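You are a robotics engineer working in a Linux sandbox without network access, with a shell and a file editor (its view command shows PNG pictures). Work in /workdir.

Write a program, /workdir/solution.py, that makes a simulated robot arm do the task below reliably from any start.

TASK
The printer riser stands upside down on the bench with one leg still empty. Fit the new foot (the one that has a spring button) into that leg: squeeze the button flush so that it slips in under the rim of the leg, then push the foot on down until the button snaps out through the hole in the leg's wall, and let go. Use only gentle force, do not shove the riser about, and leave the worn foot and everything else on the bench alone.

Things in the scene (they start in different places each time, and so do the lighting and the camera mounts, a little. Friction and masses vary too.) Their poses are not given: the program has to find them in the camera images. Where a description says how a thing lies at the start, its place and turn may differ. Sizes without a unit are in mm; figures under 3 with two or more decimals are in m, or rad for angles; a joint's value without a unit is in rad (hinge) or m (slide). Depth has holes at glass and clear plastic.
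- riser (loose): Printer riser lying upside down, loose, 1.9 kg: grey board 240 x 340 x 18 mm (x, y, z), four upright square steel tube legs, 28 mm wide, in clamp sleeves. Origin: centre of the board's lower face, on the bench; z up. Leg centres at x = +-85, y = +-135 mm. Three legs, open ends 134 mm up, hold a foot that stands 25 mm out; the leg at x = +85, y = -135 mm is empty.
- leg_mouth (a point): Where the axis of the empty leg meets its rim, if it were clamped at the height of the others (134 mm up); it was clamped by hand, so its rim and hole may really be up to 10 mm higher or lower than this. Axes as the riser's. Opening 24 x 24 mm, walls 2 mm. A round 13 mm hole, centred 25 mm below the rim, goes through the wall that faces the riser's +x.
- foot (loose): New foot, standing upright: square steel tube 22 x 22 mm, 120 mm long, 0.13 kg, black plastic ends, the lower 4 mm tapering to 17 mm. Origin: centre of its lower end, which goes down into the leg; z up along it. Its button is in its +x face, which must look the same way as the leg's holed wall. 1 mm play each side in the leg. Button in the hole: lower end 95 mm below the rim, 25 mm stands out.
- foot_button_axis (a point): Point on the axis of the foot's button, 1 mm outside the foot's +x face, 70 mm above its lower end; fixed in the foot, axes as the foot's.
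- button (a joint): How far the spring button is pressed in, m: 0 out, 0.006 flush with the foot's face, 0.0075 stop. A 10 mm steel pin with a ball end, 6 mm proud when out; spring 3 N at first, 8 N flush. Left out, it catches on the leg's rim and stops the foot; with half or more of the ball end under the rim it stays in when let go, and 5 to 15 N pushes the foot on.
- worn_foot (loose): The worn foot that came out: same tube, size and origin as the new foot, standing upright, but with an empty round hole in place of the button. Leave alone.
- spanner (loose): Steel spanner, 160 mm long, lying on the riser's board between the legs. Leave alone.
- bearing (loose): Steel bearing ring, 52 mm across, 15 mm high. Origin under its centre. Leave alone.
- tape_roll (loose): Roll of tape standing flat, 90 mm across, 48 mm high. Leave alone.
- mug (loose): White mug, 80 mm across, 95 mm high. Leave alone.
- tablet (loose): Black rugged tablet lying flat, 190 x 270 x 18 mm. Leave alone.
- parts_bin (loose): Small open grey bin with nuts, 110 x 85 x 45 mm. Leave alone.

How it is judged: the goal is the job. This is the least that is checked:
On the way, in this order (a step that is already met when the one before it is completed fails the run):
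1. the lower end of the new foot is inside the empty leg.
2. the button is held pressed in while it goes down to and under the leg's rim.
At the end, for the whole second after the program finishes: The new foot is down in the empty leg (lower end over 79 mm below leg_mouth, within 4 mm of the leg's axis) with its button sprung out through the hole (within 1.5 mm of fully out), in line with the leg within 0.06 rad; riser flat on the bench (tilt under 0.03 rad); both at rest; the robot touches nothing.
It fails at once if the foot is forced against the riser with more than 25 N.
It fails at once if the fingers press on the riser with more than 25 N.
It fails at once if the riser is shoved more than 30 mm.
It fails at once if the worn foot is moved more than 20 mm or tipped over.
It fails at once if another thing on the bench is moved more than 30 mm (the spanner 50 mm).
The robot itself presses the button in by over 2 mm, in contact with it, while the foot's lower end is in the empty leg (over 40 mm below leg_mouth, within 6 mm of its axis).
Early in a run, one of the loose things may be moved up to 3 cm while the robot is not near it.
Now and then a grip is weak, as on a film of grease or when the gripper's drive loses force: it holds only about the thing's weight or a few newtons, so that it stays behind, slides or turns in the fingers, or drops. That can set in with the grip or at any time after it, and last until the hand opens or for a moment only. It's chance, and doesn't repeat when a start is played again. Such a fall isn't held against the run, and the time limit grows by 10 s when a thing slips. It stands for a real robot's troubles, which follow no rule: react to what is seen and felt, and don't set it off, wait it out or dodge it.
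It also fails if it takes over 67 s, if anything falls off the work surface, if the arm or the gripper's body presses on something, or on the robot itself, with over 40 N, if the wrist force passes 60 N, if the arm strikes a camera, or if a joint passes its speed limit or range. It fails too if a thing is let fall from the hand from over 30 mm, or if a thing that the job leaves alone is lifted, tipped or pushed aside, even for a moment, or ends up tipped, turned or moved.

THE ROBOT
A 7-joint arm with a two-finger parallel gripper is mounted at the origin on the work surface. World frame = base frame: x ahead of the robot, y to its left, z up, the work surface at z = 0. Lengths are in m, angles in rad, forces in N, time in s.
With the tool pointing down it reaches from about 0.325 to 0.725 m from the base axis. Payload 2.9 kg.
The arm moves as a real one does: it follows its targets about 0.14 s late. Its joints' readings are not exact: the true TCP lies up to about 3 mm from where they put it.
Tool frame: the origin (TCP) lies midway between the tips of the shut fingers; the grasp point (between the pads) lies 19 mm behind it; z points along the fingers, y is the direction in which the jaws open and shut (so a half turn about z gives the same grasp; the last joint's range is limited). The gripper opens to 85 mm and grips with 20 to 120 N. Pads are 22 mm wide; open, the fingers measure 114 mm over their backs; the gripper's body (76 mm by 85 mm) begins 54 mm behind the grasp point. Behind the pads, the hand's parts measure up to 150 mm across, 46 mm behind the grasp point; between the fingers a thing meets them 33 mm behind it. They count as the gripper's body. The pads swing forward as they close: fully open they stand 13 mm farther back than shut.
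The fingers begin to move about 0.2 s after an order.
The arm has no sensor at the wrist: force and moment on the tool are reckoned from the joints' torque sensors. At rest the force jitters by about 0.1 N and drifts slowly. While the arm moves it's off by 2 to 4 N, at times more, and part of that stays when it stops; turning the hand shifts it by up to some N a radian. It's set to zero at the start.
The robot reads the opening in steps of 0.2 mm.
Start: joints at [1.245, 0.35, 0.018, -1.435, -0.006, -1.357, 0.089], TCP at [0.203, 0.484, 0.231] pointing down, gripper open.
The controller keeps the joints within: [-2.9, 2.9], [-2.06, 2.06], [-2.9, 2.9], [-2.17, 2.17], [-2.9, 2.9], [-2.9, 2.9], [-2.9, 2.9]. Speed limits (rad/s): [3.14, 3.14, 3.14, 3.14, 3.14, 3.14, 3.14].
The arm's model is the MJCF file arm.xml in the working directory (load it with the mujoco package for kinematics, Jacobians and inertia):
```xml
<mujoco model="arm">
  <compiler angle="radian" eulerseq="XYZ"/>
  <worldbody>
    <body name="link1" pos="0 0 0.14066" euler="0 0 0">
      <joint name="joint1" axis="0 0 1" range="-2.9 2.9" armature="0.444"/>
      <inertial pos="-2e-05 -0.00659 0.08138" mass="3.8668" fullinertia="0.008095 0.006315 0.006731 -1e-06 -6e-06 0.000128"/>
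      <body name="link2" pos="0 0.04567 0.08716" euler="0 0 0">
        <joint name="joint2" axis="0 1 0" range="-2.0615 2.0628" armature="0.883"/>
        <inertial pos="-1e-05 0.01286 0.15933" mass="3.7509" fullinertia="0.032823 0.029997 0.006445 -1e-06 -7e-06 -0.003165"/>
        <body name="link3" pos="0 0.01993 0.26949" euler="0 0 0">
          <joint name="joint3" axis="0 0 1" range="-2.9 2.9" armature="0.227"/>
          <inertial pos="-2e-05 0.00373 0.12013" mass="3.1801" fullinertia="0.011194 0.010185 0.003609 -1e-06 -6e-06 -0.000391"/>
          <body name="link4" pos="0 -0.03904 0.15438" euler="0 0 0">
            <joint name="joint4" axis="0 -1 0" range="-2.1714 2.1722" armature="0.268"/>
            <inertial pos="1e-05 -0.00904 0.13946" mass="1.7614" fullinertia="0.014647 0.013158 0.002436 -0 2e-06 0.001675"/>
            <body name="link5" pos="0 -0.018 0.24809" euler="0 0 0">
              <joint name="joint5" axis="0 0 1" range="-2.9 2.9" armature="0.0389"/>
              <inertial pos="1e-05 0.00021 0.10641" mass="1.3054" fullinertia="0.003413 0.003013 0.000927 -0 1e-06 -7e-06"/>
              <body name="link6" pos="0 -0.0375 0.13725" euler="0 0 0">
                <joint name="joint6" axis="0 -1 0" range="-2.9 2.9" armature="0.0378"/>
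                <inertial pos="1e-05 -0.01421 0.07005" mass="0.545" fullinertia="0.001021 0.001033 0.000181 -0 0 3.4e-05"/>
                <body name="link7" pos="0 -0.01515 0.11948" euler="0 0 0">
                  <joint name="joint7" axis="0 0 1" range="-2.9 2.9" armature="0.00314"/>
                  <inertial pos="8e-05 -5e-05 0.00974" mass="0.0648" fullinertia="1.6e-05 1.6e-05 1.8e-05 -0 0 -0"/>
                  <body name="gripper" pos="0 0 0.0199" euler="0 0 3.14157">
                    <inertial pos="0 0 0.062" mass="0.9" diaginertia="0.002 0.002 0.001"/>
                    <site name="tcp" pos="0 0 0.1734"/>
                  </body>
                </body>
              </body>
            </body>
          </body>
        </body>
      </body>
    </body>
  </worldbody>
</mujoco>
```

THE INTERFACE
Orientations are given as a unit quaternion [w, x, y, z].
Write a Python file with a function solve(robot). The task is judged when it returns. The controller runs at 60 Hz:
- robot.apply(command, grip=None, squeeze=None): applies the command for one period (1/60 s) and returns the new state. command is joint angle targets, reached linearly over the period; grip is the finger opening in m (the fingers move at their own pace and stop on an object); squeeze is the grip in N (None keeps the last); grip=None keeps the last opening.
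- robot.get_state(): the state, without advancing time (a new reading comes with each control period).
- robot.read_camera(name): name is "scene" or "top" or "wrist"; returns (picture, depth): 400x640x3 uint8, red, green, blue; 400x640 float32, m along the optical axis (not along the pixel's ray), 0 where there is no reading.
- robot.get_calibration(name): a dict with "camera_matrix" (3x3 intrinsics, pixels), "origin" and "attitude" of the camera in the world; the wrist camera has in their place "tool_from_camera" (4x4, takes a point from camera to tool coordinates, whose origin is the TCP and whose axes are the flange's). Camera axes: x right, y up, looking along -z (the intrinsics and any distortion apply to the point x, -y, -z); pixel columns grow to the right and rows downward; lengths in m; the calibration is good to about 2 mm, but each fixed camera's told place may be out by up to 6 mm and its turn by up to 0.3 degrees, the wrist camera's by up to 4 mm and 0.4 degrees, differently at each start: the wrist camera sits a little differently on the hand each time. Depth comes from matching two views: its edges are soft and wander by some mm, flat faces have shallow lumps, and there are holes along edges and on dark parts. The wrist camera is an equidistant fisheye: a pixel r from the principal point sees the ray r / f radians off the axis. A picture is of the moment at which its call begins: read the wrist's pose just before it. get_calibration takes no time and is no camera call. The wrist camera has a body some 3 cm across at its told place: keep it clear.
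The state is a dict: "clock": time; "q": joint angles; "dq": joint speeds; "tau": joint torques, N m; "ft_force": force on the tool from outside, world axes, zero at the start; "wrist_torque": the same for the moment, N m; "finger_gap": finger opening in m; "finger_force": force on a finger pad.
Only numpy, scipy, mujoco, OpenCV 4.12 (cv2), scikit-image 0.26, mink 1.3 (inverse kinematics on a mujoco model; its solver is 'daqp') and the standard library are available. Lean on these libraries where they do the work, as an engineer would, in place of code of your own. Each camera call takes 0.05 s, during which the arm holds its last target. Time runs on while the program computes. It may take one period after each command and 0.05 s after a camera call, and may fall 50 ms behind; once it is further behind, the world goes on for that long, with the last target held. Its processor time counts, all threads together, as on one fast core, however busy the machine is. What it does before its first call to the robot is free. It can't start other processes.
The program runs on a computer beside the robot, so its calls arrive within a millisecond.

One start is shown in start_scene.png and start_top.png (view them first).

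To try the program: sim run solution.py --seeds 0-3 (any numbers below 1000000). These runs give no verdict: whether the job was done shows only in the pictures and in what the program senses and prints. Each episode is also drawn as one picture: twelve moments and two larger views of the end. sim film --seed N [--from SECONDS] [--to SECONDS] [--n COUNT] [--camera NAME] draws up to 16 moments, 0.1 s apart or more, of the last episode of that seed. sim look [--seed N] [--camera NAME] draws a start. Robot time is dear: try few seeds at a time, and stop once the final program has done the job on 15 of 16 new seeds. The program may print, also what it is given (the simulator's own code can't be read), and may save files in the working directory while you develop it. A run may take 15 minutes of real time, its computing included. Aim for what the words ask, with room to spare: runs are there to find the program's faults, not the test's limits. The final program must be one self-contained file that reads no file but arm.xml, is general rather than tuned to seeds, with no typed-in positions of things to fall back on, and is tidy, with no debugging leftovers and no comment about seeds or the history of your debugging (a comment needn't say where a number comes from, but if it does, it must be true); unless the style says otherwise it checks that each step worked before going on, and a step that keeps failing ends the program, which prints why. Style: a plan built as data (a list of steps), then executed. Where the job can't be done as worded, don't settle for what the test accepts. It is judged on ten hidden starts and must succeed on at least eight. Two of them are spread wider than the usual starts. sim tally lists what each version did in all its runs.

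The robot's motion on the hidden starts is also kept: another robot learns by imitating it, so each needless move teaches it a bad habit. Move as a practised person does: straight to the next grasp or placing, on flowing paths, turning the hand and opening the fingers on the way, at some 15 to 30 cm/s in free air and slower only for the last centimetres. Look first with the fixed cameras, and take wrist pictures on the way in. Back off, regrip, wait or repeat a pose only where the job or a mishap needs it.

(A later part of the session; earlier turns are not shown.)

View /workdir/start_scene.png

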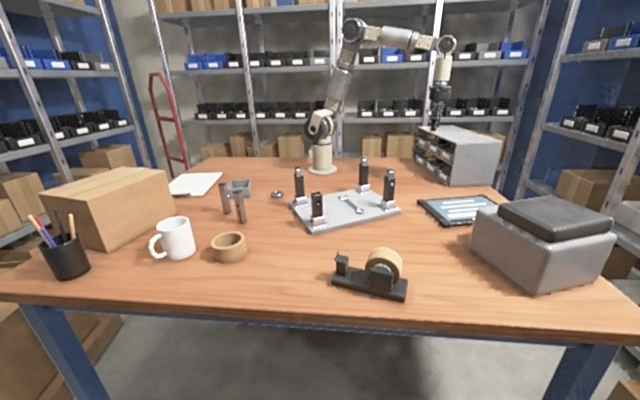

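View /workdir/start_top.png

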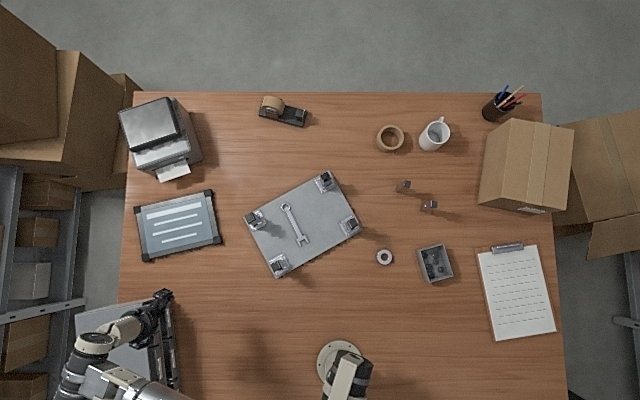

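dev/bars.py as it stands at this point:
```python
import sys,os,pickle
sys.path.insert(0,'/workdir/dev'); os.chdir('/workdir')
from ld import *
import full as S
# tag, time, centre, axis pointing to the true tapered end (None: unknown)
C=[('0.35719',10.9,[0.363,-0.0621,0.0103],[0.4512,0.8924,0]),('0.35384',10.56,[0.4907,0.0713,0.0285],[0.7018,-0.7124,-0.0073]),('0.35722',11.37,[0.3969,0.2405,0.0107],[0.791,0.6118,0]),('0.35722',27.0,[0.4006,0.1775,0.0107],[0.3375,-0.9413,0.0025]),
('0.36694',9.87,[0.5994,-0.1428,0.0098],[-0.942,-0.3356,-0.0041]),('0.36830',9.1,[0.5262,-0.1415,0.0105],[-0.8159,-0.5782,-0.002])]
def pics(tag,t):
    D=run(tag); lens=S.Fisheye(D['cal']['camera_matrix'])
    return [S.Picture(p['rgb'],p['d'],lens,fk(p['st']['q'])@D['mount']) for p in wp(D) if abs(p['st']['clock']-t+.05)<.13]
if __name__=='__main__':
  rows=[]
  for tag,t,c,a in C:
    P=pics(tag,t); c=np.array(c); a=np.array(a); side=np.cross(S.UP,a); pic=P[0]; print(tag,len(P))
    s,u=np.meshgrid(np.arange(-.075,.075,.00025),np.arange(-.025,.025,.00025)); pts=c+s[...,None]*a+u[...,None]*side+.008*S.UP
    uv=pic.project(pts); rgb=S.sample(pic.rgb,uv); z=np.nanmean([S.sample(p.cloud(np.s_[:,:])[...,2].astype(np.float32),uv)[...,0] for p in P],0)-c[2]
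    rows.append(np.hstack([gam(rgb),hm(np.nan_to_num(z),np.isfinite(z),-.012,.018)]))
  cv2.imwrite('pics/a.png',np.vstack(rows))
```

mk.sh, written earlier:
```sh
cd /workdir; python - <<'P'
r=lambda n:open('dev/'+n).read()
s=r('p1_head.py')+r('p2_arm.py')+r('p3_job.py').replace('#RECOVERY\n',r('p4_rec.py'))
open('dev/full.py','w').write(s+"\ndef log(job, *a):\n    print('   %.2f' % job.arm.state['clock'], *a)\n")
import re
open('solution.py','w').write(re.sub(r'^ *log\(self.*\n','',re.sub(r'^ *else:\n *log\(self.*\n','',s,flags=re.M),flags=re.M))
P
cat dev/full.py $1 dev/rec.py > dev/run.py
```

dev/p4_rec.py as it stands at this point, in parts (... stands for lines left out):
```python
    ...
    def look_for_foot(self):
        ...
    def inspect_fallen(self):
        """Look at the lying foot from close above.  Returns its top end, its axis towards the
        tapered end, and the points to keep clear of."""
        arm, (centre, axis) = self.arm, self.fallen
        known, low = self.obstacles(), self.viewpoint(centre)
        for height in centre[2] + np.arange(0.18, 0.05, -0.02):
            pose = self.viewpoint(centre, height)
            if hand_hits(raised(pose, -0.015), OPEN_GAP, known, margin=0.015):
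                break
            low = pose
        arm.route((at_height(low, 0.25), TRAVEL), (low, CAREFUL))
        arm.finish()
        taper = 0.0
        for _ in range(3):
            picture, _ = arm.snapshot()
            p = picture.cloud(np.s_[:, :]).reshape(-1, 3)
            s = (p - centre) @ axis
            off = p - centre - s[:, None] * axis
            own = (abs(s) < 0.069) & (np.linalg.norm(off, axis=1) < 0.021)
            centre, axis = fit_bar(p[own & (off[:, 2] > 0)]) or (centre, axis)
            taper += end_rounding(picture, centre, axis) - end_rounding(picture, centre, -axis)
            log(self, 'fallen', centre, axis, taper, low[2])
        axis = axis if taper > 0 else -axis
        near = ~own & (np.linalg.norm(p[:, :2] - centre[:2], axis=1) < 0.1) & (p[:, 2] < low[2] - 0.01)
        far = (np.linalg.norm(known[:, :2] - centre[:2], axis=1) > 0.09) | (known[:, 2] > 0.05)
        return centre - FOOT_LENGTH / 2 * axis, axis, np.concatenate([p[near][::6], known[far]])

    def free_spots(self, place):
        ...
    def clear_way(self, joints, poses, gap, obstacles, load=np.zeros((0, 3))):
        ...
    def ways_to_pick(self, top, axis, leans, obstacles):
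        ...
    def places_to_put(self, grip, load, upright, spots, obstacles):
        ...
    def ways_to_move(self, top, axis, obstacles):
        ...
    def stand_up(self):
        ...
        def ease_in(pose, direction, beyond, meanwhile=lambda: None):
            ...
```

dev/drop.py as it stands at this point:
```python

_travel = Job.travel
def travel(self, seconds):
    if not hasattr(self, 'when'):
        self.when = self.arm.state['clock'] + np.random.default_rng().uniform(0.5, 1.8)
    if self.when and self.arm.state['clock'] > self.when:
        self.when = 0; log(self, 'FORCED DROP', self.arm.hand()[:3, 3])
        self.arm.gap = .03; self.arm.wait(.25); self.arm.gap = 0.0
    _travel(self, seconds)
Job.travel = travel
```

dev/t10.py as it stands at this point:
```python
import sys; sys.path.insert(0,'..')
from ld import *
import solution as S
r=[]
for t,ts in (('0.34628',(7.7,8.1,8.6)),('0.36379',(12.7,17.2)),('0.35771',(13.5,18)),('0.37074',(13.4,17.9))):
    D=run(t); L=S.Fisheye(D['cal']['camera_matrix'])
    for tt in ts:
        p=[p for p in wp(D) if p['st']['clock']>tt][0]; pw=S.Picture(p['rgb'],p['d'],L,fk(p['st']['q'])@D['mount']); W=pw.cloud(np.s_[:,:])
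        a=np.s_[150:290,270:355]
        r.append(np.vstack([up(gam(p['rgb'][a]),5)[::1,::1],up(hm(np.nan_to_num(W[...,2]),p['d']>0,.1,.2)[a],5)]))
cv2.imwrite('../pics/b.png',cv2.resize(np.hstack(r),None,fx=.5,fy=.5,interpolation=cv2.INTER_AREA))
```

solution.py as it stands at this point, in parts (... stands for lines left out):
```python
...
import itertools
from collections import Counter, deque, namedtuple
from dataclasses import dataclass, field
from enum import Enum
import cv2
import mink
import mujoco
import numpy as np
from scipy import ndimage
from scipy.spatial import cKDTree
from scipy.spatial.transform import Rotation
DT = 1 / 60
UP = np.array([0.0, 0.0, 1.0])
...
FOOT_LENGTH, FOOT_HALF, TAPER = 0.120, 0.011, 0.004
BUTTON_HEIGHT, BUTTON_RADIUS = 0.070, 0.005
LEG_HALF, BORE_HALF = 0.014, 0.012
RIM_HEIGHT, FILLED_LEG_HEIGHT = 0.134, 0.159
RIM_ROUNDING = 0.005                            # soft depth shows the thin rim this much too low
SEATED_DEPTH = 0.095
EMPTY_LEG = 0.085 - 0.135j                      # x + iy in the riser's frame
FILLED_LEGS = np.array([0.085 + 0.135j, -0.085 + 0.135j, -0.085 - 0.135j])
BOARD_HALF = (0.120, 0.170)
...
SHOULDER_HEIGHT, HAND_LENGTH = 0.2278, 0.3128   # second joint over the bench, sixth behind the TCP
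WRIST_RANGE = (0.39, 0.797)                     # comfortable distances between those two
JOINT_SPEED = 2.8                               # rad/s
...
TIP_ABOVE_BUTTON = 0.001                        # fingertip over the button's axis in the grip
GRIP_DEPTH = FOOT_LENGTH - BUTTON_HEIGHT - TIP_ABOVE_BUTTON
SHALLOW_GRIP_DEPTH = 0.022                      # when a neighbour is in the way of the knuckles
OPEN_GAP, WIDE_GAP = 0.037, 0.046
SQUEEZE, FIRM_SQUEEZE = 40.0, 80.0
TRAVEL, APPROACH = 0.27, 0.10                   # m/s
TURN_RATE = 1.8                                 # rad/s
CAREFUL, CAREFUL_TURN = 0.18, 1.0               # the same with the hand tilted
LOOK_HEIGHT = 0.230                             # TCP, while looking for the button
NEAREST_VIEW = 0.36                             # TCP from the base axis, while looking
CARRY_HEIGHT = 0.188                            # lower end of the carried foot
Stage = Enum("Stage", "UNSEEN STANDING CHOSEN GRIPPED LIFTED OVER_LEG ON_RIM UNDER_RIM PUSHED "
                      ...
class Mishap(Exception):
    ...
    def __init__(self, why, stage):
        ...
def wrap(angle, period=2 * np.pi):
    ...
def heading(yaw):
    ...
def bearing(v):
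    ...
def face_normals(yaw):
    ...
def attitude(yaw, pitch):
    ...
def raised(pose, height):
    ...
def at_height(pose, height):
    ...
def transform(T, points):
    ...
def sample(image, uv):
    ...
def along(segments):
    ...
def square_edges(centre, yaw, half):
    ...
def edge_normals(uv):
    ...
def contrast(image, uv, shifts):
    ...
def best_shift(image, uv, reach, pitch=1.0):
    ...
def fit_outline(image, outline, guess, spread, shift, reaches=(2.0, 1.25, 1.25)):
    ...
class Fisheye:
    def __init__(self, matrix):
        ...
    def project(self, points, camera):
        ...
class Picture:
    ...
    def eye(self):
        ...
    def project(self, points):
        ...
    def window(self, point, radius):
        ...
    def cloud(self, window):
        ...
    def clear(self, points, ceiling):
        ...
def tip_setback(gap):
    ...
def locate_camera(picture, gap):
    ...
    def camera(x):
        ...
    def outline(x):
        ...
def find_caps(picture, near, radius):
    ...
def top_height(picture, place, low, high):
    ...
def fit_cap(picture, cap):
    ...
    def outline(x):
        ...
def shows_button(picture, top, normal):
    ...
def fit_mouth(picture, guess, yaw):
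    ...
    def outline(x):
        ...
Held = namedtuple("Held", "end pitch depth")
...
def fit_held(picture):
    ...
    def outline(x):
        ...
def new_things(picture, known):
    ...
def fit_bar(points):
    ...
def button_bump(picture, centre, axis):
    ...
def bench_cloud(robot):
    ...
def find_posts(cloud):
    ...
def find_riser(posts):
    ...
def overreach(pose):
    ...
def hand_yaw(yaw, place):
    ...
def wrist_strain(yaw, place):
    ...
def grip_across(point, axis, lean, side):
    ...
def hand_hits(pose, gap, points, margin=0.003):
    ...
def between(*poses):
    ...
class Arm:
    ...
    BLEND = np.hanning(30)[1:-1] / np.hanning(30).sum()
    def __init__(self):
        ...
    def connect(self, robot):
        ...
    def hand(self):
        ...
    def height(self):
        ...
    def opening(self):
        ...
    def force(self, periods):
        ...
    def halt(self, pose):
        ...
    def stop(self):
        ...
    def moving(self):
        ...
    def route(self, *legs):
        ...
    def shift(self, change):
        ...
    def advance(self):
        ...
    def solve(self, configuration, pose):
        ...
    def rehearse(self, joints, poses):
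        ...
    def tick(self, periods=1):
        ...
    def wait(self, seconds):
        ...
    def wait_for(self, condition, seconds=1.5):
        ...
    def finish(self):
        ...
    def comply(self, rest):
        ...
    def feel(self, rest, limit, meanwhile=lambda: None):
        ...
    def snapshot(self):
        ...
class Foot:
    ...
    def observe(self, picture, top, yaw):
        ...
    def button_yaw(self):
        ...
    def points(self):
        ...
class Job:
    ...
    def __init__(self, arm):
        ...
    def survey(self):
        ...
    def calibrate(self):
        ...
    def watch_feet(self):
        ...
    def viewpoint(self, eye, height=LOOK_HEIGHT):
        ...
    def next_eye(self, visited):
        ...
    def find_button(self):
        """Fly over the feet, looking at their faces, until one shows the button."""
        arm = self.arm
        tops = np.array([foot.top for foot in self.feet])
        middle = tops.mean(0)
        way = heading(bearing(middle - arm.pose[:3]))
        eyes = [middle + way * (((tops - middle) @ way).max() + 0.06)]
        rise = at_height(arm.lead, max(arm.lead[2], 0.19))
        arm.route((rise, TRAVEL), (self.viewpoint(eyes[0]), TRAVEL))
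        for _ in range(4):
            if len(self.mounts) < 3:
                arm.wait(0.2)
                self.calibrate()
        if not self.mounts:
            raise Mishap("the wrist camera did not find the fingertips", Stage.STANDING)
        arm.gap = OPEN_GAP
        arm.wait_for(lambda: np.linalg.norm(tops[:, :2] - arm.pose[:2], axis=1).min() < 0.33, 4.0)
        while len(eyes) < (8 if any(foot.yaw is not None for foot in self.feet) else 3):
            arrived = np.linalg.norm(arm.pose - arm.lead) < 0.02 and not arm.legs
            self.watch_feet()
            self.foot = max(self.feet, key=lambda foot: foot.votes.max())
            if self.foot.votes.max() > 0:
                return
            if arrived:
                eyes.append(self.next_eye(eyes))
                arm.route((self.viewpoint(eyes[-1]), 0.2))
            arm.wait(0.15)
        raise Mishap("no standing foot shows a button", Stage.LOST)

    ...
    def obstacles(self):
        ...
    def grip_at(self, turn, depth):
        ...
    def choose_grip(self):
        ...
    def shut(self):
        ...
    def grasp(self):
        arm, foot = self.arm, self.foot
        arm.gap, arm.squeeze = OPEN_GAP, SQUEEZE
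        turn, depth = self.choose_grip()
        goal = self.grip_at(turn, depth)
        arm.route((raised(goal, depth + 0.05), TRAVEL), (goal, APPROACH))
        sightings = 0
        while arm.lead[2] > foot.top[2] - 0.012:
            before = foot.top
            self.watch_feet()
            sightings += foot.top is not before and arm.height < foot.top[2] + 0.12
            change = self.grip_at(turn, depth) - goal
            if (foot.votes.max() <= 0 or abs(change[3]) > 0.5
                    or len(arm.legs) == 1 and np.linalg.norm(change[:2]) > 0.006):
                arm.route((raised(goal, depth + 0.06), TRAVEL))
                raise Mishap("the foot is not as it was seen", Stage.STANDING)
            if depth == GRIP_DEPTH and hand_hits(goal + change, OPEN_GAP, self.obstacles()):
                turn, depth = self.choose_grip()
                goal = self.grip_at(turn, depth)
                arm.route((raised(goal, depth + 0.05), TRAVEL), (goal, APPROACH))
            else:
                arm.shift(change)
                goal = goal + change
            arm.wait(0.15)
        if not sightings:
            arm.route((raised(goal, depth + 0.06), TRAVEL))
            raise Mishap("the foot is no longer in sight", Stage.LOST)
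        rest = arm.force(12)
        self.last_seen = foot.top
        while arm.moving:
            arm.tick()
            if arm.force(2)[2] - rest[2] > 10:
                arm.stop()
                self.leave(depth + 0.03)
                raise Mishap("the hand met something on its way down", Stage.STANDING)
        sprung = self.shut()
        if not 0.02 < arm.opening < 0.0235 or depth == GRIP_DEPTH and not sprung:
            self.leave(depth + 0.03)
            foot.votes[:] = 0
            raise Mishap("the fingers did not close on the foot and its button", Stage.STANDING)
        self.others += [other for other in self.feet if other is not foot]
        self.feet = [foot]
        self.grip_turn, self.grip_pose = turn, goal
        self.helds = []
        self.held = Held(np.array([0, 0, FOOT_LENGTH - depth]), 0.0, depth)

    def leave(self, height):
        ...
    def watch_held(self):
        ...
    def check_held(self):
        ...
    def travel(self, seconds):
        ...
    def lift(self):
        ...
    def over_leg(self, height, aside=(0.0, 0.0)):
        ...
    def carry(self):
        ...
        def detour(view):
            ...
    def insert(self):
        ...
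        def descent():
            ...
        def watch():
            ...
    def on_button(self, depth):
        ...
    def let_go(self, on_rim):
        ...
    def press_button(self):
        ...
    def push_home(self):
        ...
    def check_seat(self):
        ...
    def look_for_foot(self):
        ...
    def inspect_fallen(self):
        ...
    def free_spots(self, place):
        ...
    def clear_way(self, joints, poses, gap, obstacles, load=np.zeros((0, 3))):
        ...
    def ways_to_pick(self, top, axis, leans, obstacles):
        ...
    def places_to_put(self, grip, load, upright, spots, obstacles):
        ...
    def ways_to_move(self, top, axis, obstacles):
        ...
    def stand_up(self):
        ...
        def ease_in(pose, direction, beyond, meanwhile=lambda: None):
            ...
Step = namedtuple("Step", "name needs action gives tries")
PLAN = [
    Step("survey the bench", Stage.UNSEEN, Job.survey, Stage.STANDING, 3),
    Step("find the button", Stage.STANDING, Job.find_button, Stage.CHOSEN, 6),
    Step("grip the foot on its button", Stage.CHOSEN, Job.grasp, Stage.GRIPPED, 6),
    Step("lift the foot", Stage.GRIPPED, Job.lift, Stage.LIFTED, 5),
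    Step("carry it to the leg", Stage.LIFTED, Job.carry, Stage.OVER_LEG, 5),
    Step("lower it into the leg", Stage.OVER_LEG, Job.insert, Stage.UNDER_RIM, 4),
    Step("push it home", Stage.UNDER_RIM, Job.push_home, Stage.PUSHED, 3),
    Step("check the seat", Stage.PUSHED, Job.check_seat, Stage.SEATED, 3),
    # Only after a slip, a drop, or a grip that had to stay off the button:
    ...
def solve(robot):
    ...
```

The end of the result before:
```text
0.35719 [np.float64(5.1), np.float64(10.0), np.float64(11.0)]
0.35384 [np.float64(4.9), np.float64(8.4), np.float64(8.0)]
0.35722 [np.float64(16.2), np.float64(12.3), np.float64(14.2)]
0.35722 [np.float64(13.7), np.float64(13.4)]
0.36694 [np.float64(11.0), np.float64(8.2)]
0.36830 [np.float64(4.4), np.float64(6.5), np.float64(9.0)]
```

```bash
cd /workdir && python - <<'E'
def sub(f,a,b):
    s=open(f).read(); assert s.count(a)==1,(f,a,s.count(a)); open(f,'w').write(s.replace(a,b))
r='dev/p4_rec.py'
sub(r,'''        taper = 0.0
        for _ in range(3):''','''        arm.wait(0.15)
        bumps = []
        for _ in range(3):''')
sub(r,'''            taper += end_rounding(picture, centre, axis) - end_rounding(picture, centre, -axis)
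            log(self, 'fallen', centre, axis, taper, low[2])
        axis = axis if taper > 0 else -axis
''','''            bumps.append(button_bump(picture, centre, axis) - button_bump(picture, centre, -axis))
            log(self, 'fallen', centre, axis, bumps, low[2])
        # Without a bump the foot lies on its button, which props up the top end.
        axis = axis * np.sign(np.mean(bumps) if abs(np.mean(bumps)) > 0.003 else -axis[2])
''')
sub(r,'''its axis towards the
        tapered end,''','''its axis towards the
        lower end,''')
E
cat > dev/drop2.py <<'E'

_comply = Arm.comply
def comply(self, rest):
    if not hasattr(self, 'when'):
        self.when = self.state['clock'] + np.random.default_rng().uniform(0.6, 1.6)
    if self.when and self.state['clock'] > self.when:
        self.when = 0; print('   FORCED DROP', self.state['clock'], self.hand()[:3, 3])
        self.gap = .026; self.wait(.25); self.gap = 0.0
    _comply(self, rest)
Arm.comply = comply
E
sh dev/mk.sh dev/drop2.py; sim run dev/run.py --seeds 28,29 2>&1 | grep -v -e drawn -e ' mouth ' | cut -c1-300; sh dev/mk.sh dev/drop.py; sim run dev/run.py --seeds 25,30 2>&1 | grep -v -e drawn -e ' mouth ' | cut -c1-300
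```

```text
seed 28: ran (18.3 s, 0.07 s of it while the program computed)
  peaks (forces smoothed over 0.04 s; joint_speed as a share of its limit): {'wrist_N': 28.88, 'joint_speed': 0.54}
  printed:
    tag 0.37799
       0.13 [0.4442 0.3762 0.134 ] 2.675078966045806 [array([ 0.5476, -0.1004,  0.12  ]), array([ 0.5124, -0.3196,  0.12  ])]
       1.93 found [(array([ 0.5553, -0.1057,  0.119 ]), 1.0993547998139621, array([-1.,  2.,  0.,  0.])), (array([ 0.5124, -0.3196,  0.12  ]), None, array([0., 0., 0., 0.]))]
    At 4.2 s, could not grip the foot on its button: the hand met something on its way down.
       4.22 found [(array([ 0.5558, -0.1032,  0.1191]), 1.1041696730762174, array([-7.,  8.,  0.,  0.])), (array([ 0.515 , -0.3211,  0.1177]), 1.3622198189432118, array([-2., -2.,  0.,  0.]))]
    At 4.5 s, could not grip the foot on its button: the foot is not as it was seen.
       4.57 found [(array([ 0.5383, -0.0904,  0.1192]), 1.1184102385298829, array([-9.,  8.,  0., -1.])), (array([ 0.515 , -0.3211,  0.1177]), 1.3622198189432118, array([-2., -2.,  0.,  0.]))]
       6.35 gripped 0.021581999999999997 True 0.04899999999999999 [0.0018 0.     0.0006]
       9.42 (0.055, (-0.02, 0)) Held(end=array([-0.0011,  0.0003,  0.0714]), pitch=0.004271102371994409, depth=0.04859322578641052)
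       FORCED DROP 11.1167 [0.4476 0.3768 0.1844]
       13.05 touch True tips - seen 4.4437696052820885e-05 sunk 0.07136233651753665 give [0. 0. 0.]
       13.57 let go True 0.04830660670720979
       16.08 pushed True 0.022457805474419335
       16.95 seat 0.022125468202030485
    The foot is fitted.
seed 29: ran (18.03 s, 0.05 s of it while the program computed)
  peaks (forces smoothed over 0.04 s; joint_speed as a share of its limit): {'wrist_N': 6.25, 'joint_speed': 0.73}
  printed:
    tag 0.38224
       0.12 [0.5268 0.3917 0.134 ] 3.045932232955518 [array([ 0.55  , -0.2262,  0.12  ]), array([ 0.492 , -0.2845,  0.12  ])]
       2.33 found [(array([ 0.547 , -0.2218,  0.1178]), 0.5509905710171322, array([-2., -2.,  0.,  0.])), (array([ 0.491, -0.284,  0.118]), 1.388483729153995, array([-1.,  2.,  0.,  0.]))]
       4.90 gripped 0.021581999999999997 True 0.04899999999999999 [ 0.0005 -0.0005  0.0007]
       8.83 (0.055, (-0.02, 0)) Held(end=array([-0.0009,  0.0004,  0.0719]), pitch=0.0032545287057691693, depth=0.04813074251279085)
       FORCED DROP 10.8167 [0.5278 0.3972 0.1766]
       12.77 touch True tips - seen -0.0018194808088515257 sunk 0.07368873829606068 give [0. 0. 0.]
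       13.28 let go True 0.04790793965138626
       15.82 pushed True 0.022515206445615943
       16.68 seat 0.02278117707994709
    The foot is fitted.
2 run
seed 25: ran (56.53 s, 0.21 s of it while the program computed)
  peaks (forces smoothed over 0.04 s; joint_speed as a share of its limit): {'wrist_N': 8.88, 'joint_speed': 0.67}
  printed:
    tag 0.35384
       0.07 [0.4015 0.1188 0.134 ] -2.8882730821386304 [array([ 0.6204, -0.267 ,  0.12  ]), array([ 0.4576, -0.2952,  0.12  ])]
       3.45 found [(array([ 0.6271, -0.2695,  0.1197]), 0.9184180113785189, array([-1., -2.,  2.,  0.])), (array([ 0.4632, -0.2926,  0.1192]), 0.30949175913653637, array([-6., -4.,  0., -1.]))]
       5.67 gripped 0.021581999999999997 True 0.04899999999999999 [ 0.0003 -0.0004  0.0007]
       6.92 FORCED DROP [ 0.627  -0.249   0.2423]
       7.48 no held fit 0.021581999999999997
    At 7.5 s, could not carry it to the leg: the foot slipped out of the fingers.
       8.78 things [(380, array([ 0.5035, -0.0842,  0.0386])), (64, array([ 0.4653, -0.2852,  0.0295])), (50, array([ 0.4825, -0.1613,  0.0253])), (104, array([ 0.3917, -0.3167,  0.0337]))] [(array([ 0.5012, -0.083 ,  0.0284]), array([-0.904 ,  0.4275, -0.0013]))]
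       10.53 fallen [ 0.5013 -0.0845  0.0284] [-0.9028  0.43    0.0048] [-0.017597829224541783] 0.0884109392215353
       10.60 fallen [ 0.5013 -0.0846  0.0284] [-0.9016  0.4325  0.0028] [-0.017597829224541783, -0.013692278414964676] 0.0884109392215353
       10.67 fallen [ 0.5011 -0.0846  0.0284] [-0.903   0.4297  0.0027] [-0.017597829224541783, -0.013692278414964676, -0.013350315392017365] 0.0884109392215353
       10.67 way ([array([ 0.4308, -0.0714,  0.21  , -0.1642,  0.    ]), array([ 0.5349, -0.1006,  0.21  , -0.4441, -0.25  ]), array([ 0.5349, -0.1006,  0.0724, -0.4441, -0.25  ]), array([ 0.5237, -0.0953,  0.0239, -0.4441, -0.25  ])], [array([ 0.5237, -0.0953,  0.29  , -0.4441, -0.25  ]), array([ 0
       15.22 picked 0.019998 [ 0.0002 -0.0001  0.0003]
       21.51 stood True 0.0027122160597031547
       25.68 things [(118, array([ 0.733 , -0.3503,  0.0752])), (385, array([ 0.4546, -0.4429,  0.0201])), (51, array([ 0.4624, -0.2997,  0.0291])), (47, array([ 0.3941, -0.3176,  0.034 ])), (106, array([ 0.479 , -0.1571,  0.0406]))] [(array([ 0.4541, -0.4436,  0.0102]), array([0.6817, 0.7316, 0.004
       27.32 fallen [ 0.453  -0.4442  0.0105] [0.6879 0.7258 0.0037] [0.012214894872158766] 0.0702096789530676
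       27.39 fallen [ 0.4528 -0.4441  0.0105] [0.6882 0.7255 0.0052] [0.012214894872158766, 0.004160233773291111] 0.0702096789530676
       27.46 fallen [ 0.4531 -0.4443  0.0105] [0.6874 0.7262 0.003 ] [0.012214894872158766, 0.004160233773291111, 0.014661579160019755] 0.0702096789530676
       27.46 way ([array([ 0.403 , -0.3937,  0.21  , -0.7737,  0.    ]), array([ 0.409 , -0.4908,  0.21  ,  0.8129,  0.75  ]), array([ 0.409 , -0.4908,  0.0473,  0.8129,  0.75  ]), array([ 0.4324, -0.466 ,  0.0108,  0.8129,  0.75  ])], [array([ 0.4324, -0.466 ,  0.17  ,  0.8129,  0.75  ]), array([ 0
       33.33 picked 0.019998 [-0.0002 -0.0003  0.0002]
       37.62 stood True 0.003968484208364528
       40.46 found [(array([ 0.2606, -0.4585,  0.1193]), 0.1809757859862111, array([0., 0., 0., 2.]))]
       42.86 gripped 0.021581999999999997 True 0.04899999999999999 [ 0.0003 -0.0005  0.0006]
       46.83 (0.05, (0, 0.037)) Held(end=array([-0.0015,  0.0006,  0.0713]), pitch=0.004279134478311457, depth=0.04867759193466215)
       50.86 touch True tips - seen -0.002206862044682123 sunk 0.07352927011001997 give [0. 0. 0.]
       51.38 let go True 0.048872410753365625
       54.38 pushed False 0.019078049157504218
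    At 54.4 s, could not push it home: the button did not catch in the hole.
    Gave up: could not push it home: the button did not catch in the hole.
seed 30: ran (42.33 s)
  peaks (forces smoothed over 0.04 s; joint_speed as a share of its limit): {'wrist_N': 10.51, 'joint_speed': 0.63}
  printed:
    tag 0.35983
       0.07 [0.5166 0.3832 0.134 ] 2.189905260895209 [array([ 0.5445, -0.3541,  0.12  ]), array([ 0.4479, -0.2888,  0.12  ])]
       3.85 another view [ 0.6113 -0.3863  0.1197] [(array([ 0.5513, -0.3563,  0.1197]), 0.14468893553829038, array([ 0., -5., -7., -1.])), (array([ 0.4714, -0.2823,  0.1196]), 0.17035164398940783, array([-7., -5.,  0., -2.]))]
       4.50 another view [ 0.644  -0.3542  0.1196] [(array([ 0.554 , -0.3542,  0.1196]), 0.16100890519244532, array([ 0., -5., -8., -4.])), (array([ 0.4714, -0.2823,  0.1196]), 0.17035164398940783, array([-7., -5.,  0., -2.]))]
       4.93 another view [ 0.4416 -0.3685  0.1192] [(array([ 0.5533, -0.3539,  0.1194]), 0.14546742732155366, array([-2., -5., -8., -6.])), (array([ 0.4716, -0.2785,  0.1192]), 0.18172021511534442, array([-9., -5.,  0., -4.]))]
       6.23 found [(array([ 0.5484, -0.3554,  0.12  ]), 0.14333234505495768, array([ -5.,  -5., -10.,  -6.])), (array([ 0.4673, -0.2802,  0.1198]), 0.17426008467631515, array([-11.,  -5.,   2.,  -8.]))]
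       9.30 gripped 0.021581999999999997 True 0.04899999999999999 [ 0.0005 -0.0002  0.0006]
       10.87 FORCED DROP [ 0.472  -0.1641  0.2582]
       11.43 no held fit 0.021581999999999997
    At 11.5 s, could not carry it to the leg: the foot slipped out of the fingers.
       12.87 things [(58, array([ 0.5491, -0.3466,  0.0278])), (407, array([0.4741, 0.0284, 0.0246]))] [(array([0.4736, 0.0283, 0.0154]), array([-0.1198, -0.9877, -0.1008]))]
       14.23 fallen [0.4729 0.0259 0.0153] [-0.117  -0.9889 -0.0915] [-0.000221889466047287] 0.13543832672393982
       14.30 fallen [0.473  0.0258 0.0152] [-0.1225 -0.9881 -0.0925] [-0.000221889466047287, -0.0006332769989967346] 0.13543832672393982
       14.37 fallen [0.4729 0.0259 0.0153] [-0.1193 -0.9885 -0.0933] [-0.000221889466047287, -0.0006332769989967346, -0.0003725839778780937] 0.13543832672393982
       14.37 way ([array([0.4019, 0.024 , 0.21  , 0.0596, 0.    ]), array([ 0.4805,  0.0894,  0.21  , -1.691 ,  0.75  ]), array([ 0.4805,  0.0894,  0.055 , -1.691 ,  0.75  ]), array([ 0.4764,  0.0556,  0.0184, -1.691 ,  0.75  ])], [array([ 0.4764,  0.0556,  0.17  , -1.691 ,  0.75  ]), array([ 0.428 
       19.90 picked 0.020196 [ 0.0001 -0.      0.0002]
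       24.08 stood True 0.001313358001420864
       27.63 another view [0.3711 0.0332 0.1191] [(array([ 0.4311, -0.0268,  0.1191]), 1.451538066698678, array([ 0.,  0.,  0., -2.]))]
       28.28 found [(array([ 0.4275, -0.0247,  0.119 ]), 1.4399706031841764, array([ 2.,  0.,  0., -4.]))]
       30.38 gripped 0.021581999999999997 True 0.04899999999999999 [ 0.0002 -0.0006  0.0007]
       33.25 (0.055, (-0.02, 0)) Held(end=array([-0.0029,  0.0001,  0.0718]), pitch=-0.000393761181493824, depth=0.048184563352665896)
       36.95 touch True tips - seen 4.9985056369050707e-05 sunk 0.07176545159096505 give [0. 0. 0.]
       37.47 let go True 0.04773409061967182
       40.12 pushed True 0.022406610804646093
       40.98 seat 0.022446714681766178
    The foot is fitted.
2 run
```

```bash
cd /workdir/dev && python plot.py 0.35384:50.5:56 0.35983:36.5:41.5; cd ..; sim film --seed 28 --from 2.4 --to 4.6 --n 12 --camera wrist; sim film --seed 25 --from 51 --to 56.5 --n 8 --camera wrist
```

View /workdir/pics/a.png

```text
picture: /workdir/pics/part_2_28.png
picture: /workdir/pics/part_3_25.png
```

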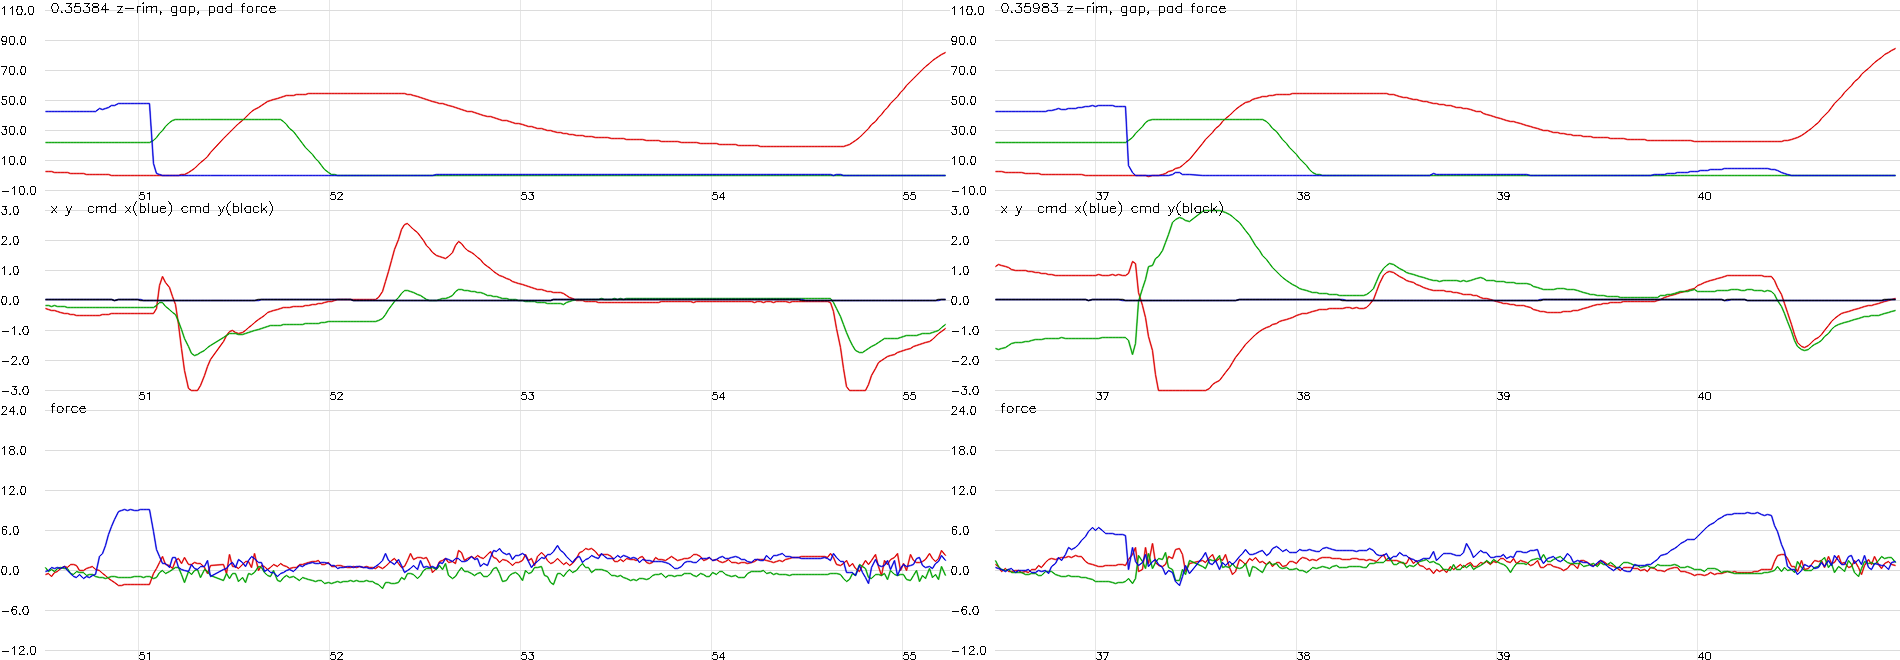

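```bash
cd /workdir/dev && cat > faces.py <<'E'
from bars import *
tag,t0,t1=sys.argv[1],float(sys.argv[2]),float(sys.argv[3]); top=np.array(eval(sys.argv[4])); yaw=float(sys.argv[5])
D=run(tag); lens=S.Fisheye(D['cal']['camera_matrix']); ims=[]; print(D['job'])
for p in wp(D):
    if t0<p['st']['clock']<t1:
        T=fk(p['st']['q']); pic=S.Picture(p['rgb'],p['d'],lens,T@D['mount']); caps=S.find_caps(pic,top,.042); f=caps and S.fit_cap(pic,caps[0])
        v=f and [S.shows_button(pic,f[0],n) for n in S.face_normals(yaw+S.wrap(f[1]-yaw,np.pi/2))]
        print('%.2f'%p['st']['clock'],T[:3,3].round(3),'yaw %.2f'%S.bearing(T[:,0]),(pic.eye-top).round(3),f and (f[0].round(4),round(f[1],2)),v)
        im=up(gam(crop(p['rgb'],pic.project(top-.03*S.UP),60)),2); cv2.putText(im,'%.2f'%p['st']['clock'],(2,12),0,.45,(0,0,255)); ims.append(im)
while len(ims)%6: ims.append(ims[0]*0)
cv2.imwrite('pics/b.png',np.vstack([np.hstack(ims[i:i+6]) for i in range(0,len(ims),6)]))
E
python faces.py 0.35384 39 43 "[0.2606,-0.4585,0.1193]" 0.181
```

View /workdir/pics/b.png

View /workdir/pics/part_2_28.png

```text
{'mouth': array([0.4086179 , 0.11939675, 0.12588812]), 'leg_yaw': np.float64(-2.8914217205164503), 'rim': np.float64(0.12368125389394655), 'grip_turn': np.float64(-4.71238898038469), 'grip_pose': array([ 0.26107291, -0.45867357,  0.0703992 ,  0.18125149,  0.        ]), 'put_yaw': np.float64(-1.3174767553437334), 'top': np.float64(0.17255366464731217), 'last_seen': array([0.40912325, 0.11787336, 0.12369761]), 'when': 0}
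40.46 [ 0.237 -0.412  0.227] yaw -0.79 [ 0.037 -0.029  0.235] (array([ 0.2606, -0.4585,  0.1193]), np.float64(0.18)) [None, None, None, True]
40.52 [ 0.234 -0.41   0.229] yaw -0.85 [ 0.026 -0.026  0.24 ] (array([ 0.2605, -0.4585,  0.1193]), np.float64(0.18)) [False, None, None, True]
40.74 [ 0.227 -0.405  0.232] yaw -0.98 [ 0.001 -0.015  0.253] (array([ 0.2601, -0.4585,  0.1193]), np.float64(0.21)) [None, None, None, None]
40.96 [ 0.232 -0.414  0.225] yaw -0.82 [ 0.013 -0.014  0.248] (array([ 0.2604, -0.4582,  0.1193]), np.float64(0.18)) [None, None, None, None]
41.17 [ 0.243 -0.429  0.205] yaw -0.44 [ 0.042 -0.01   0.228] (array([ 0.2608, -0.4577,  0.1192]), np.float64(0.18)) [False, None, None, None]
41.39 [ 0.253 -0.446  0.186] yaw -0.06 [ 0.062 -0.003  0.209] (array([ 0.2609, -0.4574,  0.1192]), np.float64(0.2)) [False, None, None, None]
41.61 [ 0.259 -0.459  0.167] yaw 0.15 [0.07  0.001 0.19 ] (array([ 0.2608, -0.4572,  0.1194]), np.float64(0.18)) [False, None, None, None]
```

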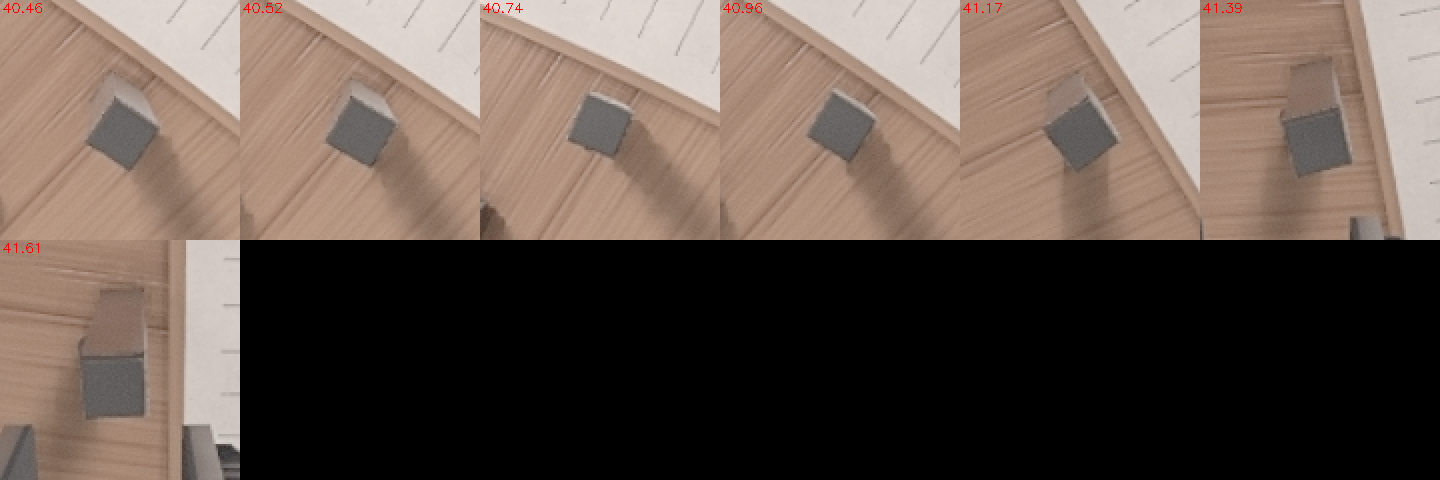

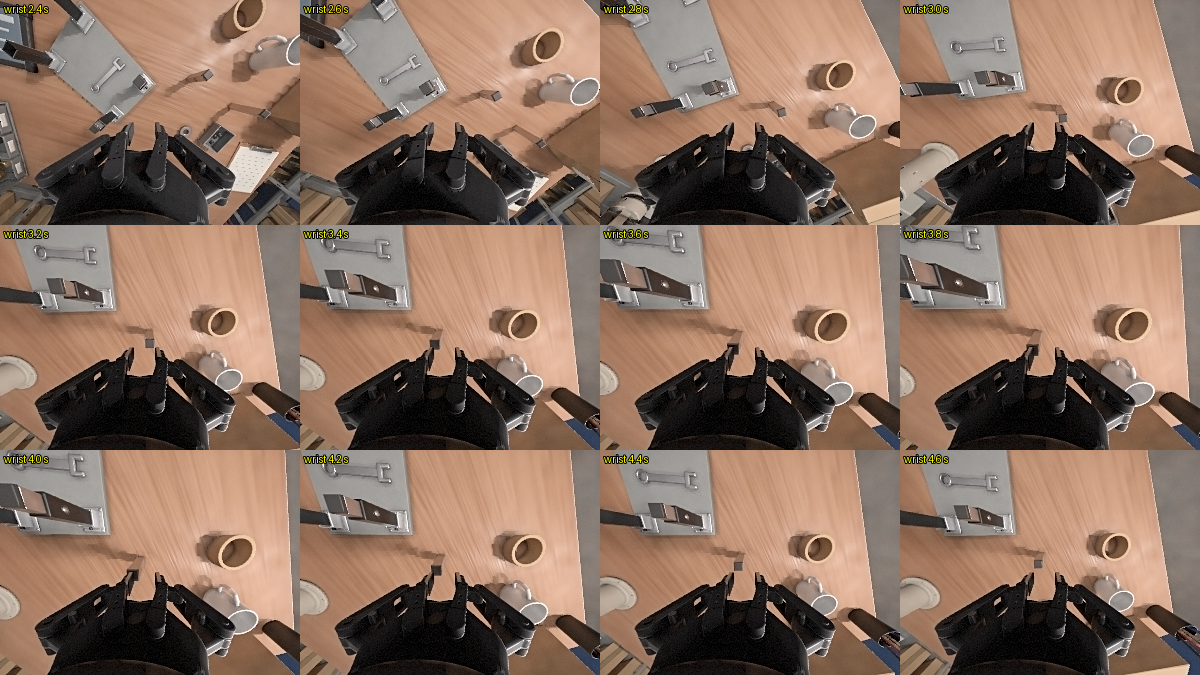

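```bash
cd /workdir/dev && python faces.py 0.37799 1.7 4.7 "[0.5553,-0.1057,0.119]" 1.1
```

View /workdir/pics/b.png

```text
{'mouth': array([0.44747211, 0.37552579, 0.1248039 ]), 'leg_yaw': np.float64(2.6741017916814176), 'rim': np.float64(0.12484833929073494), 'grip_turn': np.float64(-1.570796326794897), 'grip_pose': array([ 0.53611295, -0.08939258,  0.0699301 ,  1.11158129,  0.        ]), 'put_yaw': np.float64(1.104282639250909), 'top': np.float64(0.17315494599794473), 'last_seen': array([0.44806666, 0.37629974, 0.12486703])}
1.72 [0.329 0.188 0.233] yaw 0.54 [-0.164  0.319  0.258] (array([ 0.5555, -0.1067,  0.1182]), np.float64(1.11)) [None, None, None, None]
1.93 [0.352 0.134 0.233] yaw 0.42 [-0.139  0.259  0.258] (array([ 0.5553, -0.1057,  0.119 ]), np.float64(1.1)) [False, True, None, None]
2.00 [0.358 0.117 0.233] yaw 0.39 [-0.132  0.239  0.258] (array([ 0.5555, -0.1056,  0.1188]), np.float64(1.1)) [False, True, None, None]
2.22 [0.379 0.06  0.231] yaw 0.29 [-0.109  0.175  0.256] (array([ 0.5563, -0.1047,  0.1188]), np.float64(1.17)) [False, True, None, None]
2.43 [0.412 0.013 0.223] yaw 0.35 [-0.077  0.133  0.248] (array([ 0.5548, -0.1034,  0.1189]), np.float64(1.13)) [False, True, None, None]
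2.65 [ 0.455 -0.019  0.208] yaw 0.61 [-0.04   0.118  0.232] (array([ 0.5547, -0.103 ,  0.1189]), np.float64(1.1)) [False, None, None, None]
2.87 [ 0.497 -0.051  0.192] yaw 0.85 [-0.007  0.1    0.217] (array([ 0.5548, -0.1027,  0.119 ]), np.float64(1.11)) [False, None, None, None]
3.08 [ 0.536 -0.087  0.176] yaw 1.03 [0.023 0.071 0.201] None None
3.30 [ 0.551 -0.101  0.156] yaw 1.10 [0.035 0.061 0.181] (array([ 0.5558, -0.1032,  0.1191]), np.float64(1.1)) [False, None, None, None]
4.22 [ 0.553 -0.1    0.143] yaw 1.11 [0.037 0.062 0.167] None None
4.28 [ 0.553 -0.101  0.154] yaw 1.11 [0.038 0.061 0.178] None None
4.50 [ 0.554 -0.102  0.181] yaw 1.10 [0.038 0.06  0.205] (array([ 0.5362, -0.0879,  0.1193]), np.float64(1.12)) [False, None, None, None]
4.57 [ 0.554 -0.103  0.183] yaw 1.09 [0.038 0.059 0.207] (array([ 0.5383, -0.0904,  0.1192]), np.float64(1.12)) [False, None, None, False]
4.63 [ 0.554 -0.104  0.182] yaw 1.09 [0.038 0.058 0.207] (array([ 0.5384, -0.0895,  0.1192]), np.float64(1.11)) [False, None, None, False]
```

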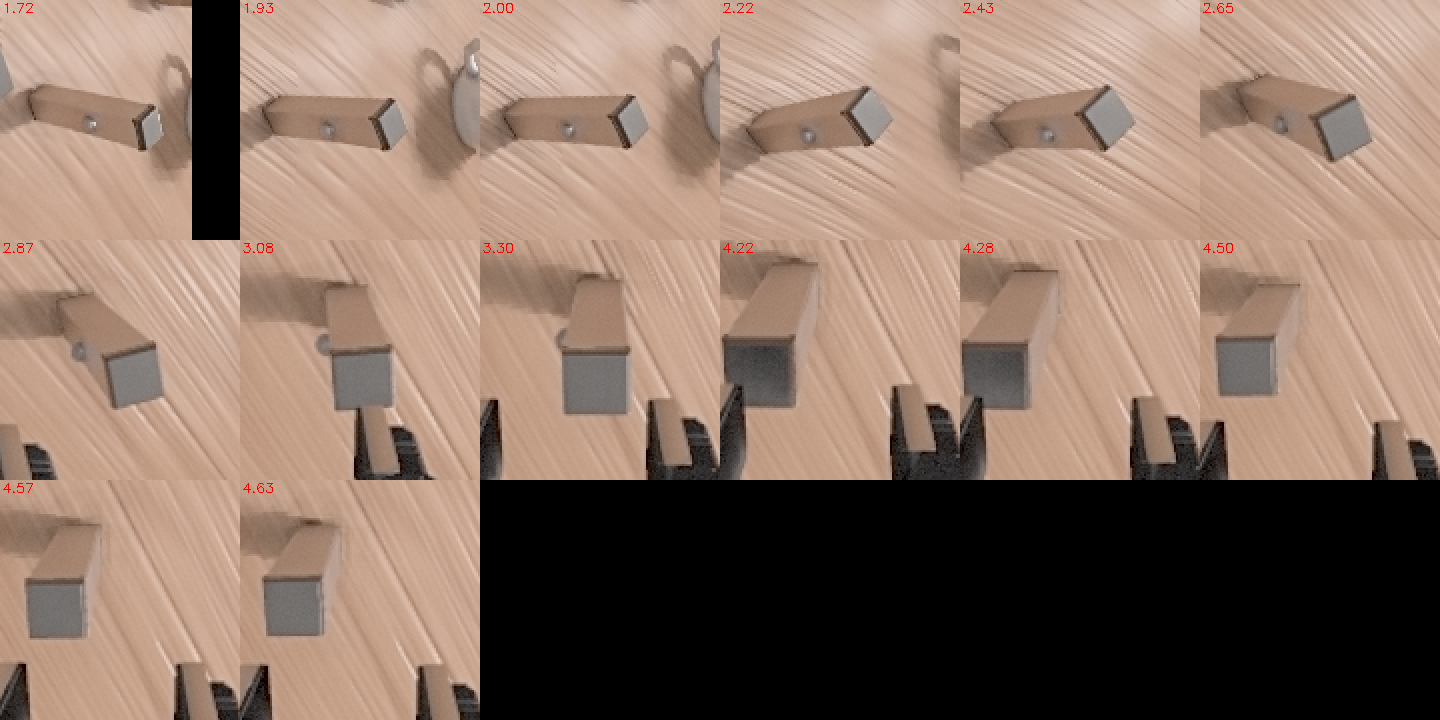

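```bash
cd /workdir/dev && cat > bset.py <<'E'
from bars import *
import re
out=[]
tags=sorted({re.search(r'run_(.*)\.pkl',f).group(1) for f in glob.glob('data/run_*.pkl')})
for tag in tags:
    try: D=run(tag)
    except Exception: continue
    if 'mount' not in D or 'grip_turn' not in D['job'] or 'grip_pose' not in D['job']: print('skip',tag,list(D.get('job',{})));continue
    J=D['job']; L=D['log']; lens=S.Fisheye(D['cal']['camera_matrix']); gp=J['grip_pose']; by=gp[3]-J['grip_turn']+(np.pi if tag=='0.35384' else 0)
    top=np.r_[gp[:2],.119]
    tg=max(b['clock'] for a,b in zip(L,L[1:]) if a['finger_force']<=25<b['finger_force'] and np.linalg.norm(fk(b['q'])[:3,3]-gp[:3])<.01)
    n=0
    for p in wp(D):
        if not tg-7<p['st']['clock']<tg: continue
        pic=S.Picture(p['rgb'],p['d'],lens,fk(p['st']['q'])@D['mount'])
        if np.linalg.norm(pic.eye-top)>.43: continue
        caps=S.find_caps(pic,top,.035); f=caps and S.fit_cap(pic,caps[0])
        if f and abs(S.wrap(f[1]-by,np.pi/2))<.3:
            out.append((tag,p['st']['clock'],p['rgb'],p['d'],pic.camera,f[0],by+S.wrap(f[1]-by,np.pi/2),np.linalg.norm(caps[0]-f[0]))); n+=1
    print(tag,n)
pickle.dump((D['cal'],out),open('data/bset.pkl','wb'))
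E
python bset.py | tr '\n' ';'
```

```text
skip 0.34308 ['mouth', 'leg_yaw', 'end', 'rim'];skip 0.34628 ['mouth', 'leg_yaw', 'end', 'rim'];skip 0.34734 ['mouth', 'leg_yaw', 'end', 'rim'];0.35079 20;skip 0.35325 ['mouth', 'leg_yaw', 'end', 'rim'];skip 0.35370 ['mouth', 'leg_yaw', 'end', 'rim'];0.35384 7;skip 0.35624 ['mouth', 'leg_yaw', 'end', 'rim'];skip 0.35665 ['mouth', 'leg_yaw', 'end', 'rim'];0.35719 8;0.35722 17;skip 0.35771 ['mouth', 'leg_yaw', 'end', 'rim'];0.35983 11;skip 0.36379 ['mouth', 'leg_yaw', 'end', 'rim'];skip 0.36587 ['mouth', 'leg_yaw', 'end', 'rim'];0.36694 6;0.36830 7;0.36903 9;skip 0.37074 ['mouth', 'leg_yaw', 'end', 'rim'];skip 0.37744 ['mouth', 'leg_yaw', 'end', 'rim'];0.37799 14;0.37812 10;skip 0.37824 ['mouth', 'leg_yaw', 'end', 'rim'];0.37866 18;0.37986 16;0.38057 8;0.38224 7;0.38281 8;skip 0.38309 ['mouth', 'leg_yaw', 'end', 'rim'];skip 0.38340 ['mouth', 'leg_yaw', 'end', 'rim'];0.38430 7;
```

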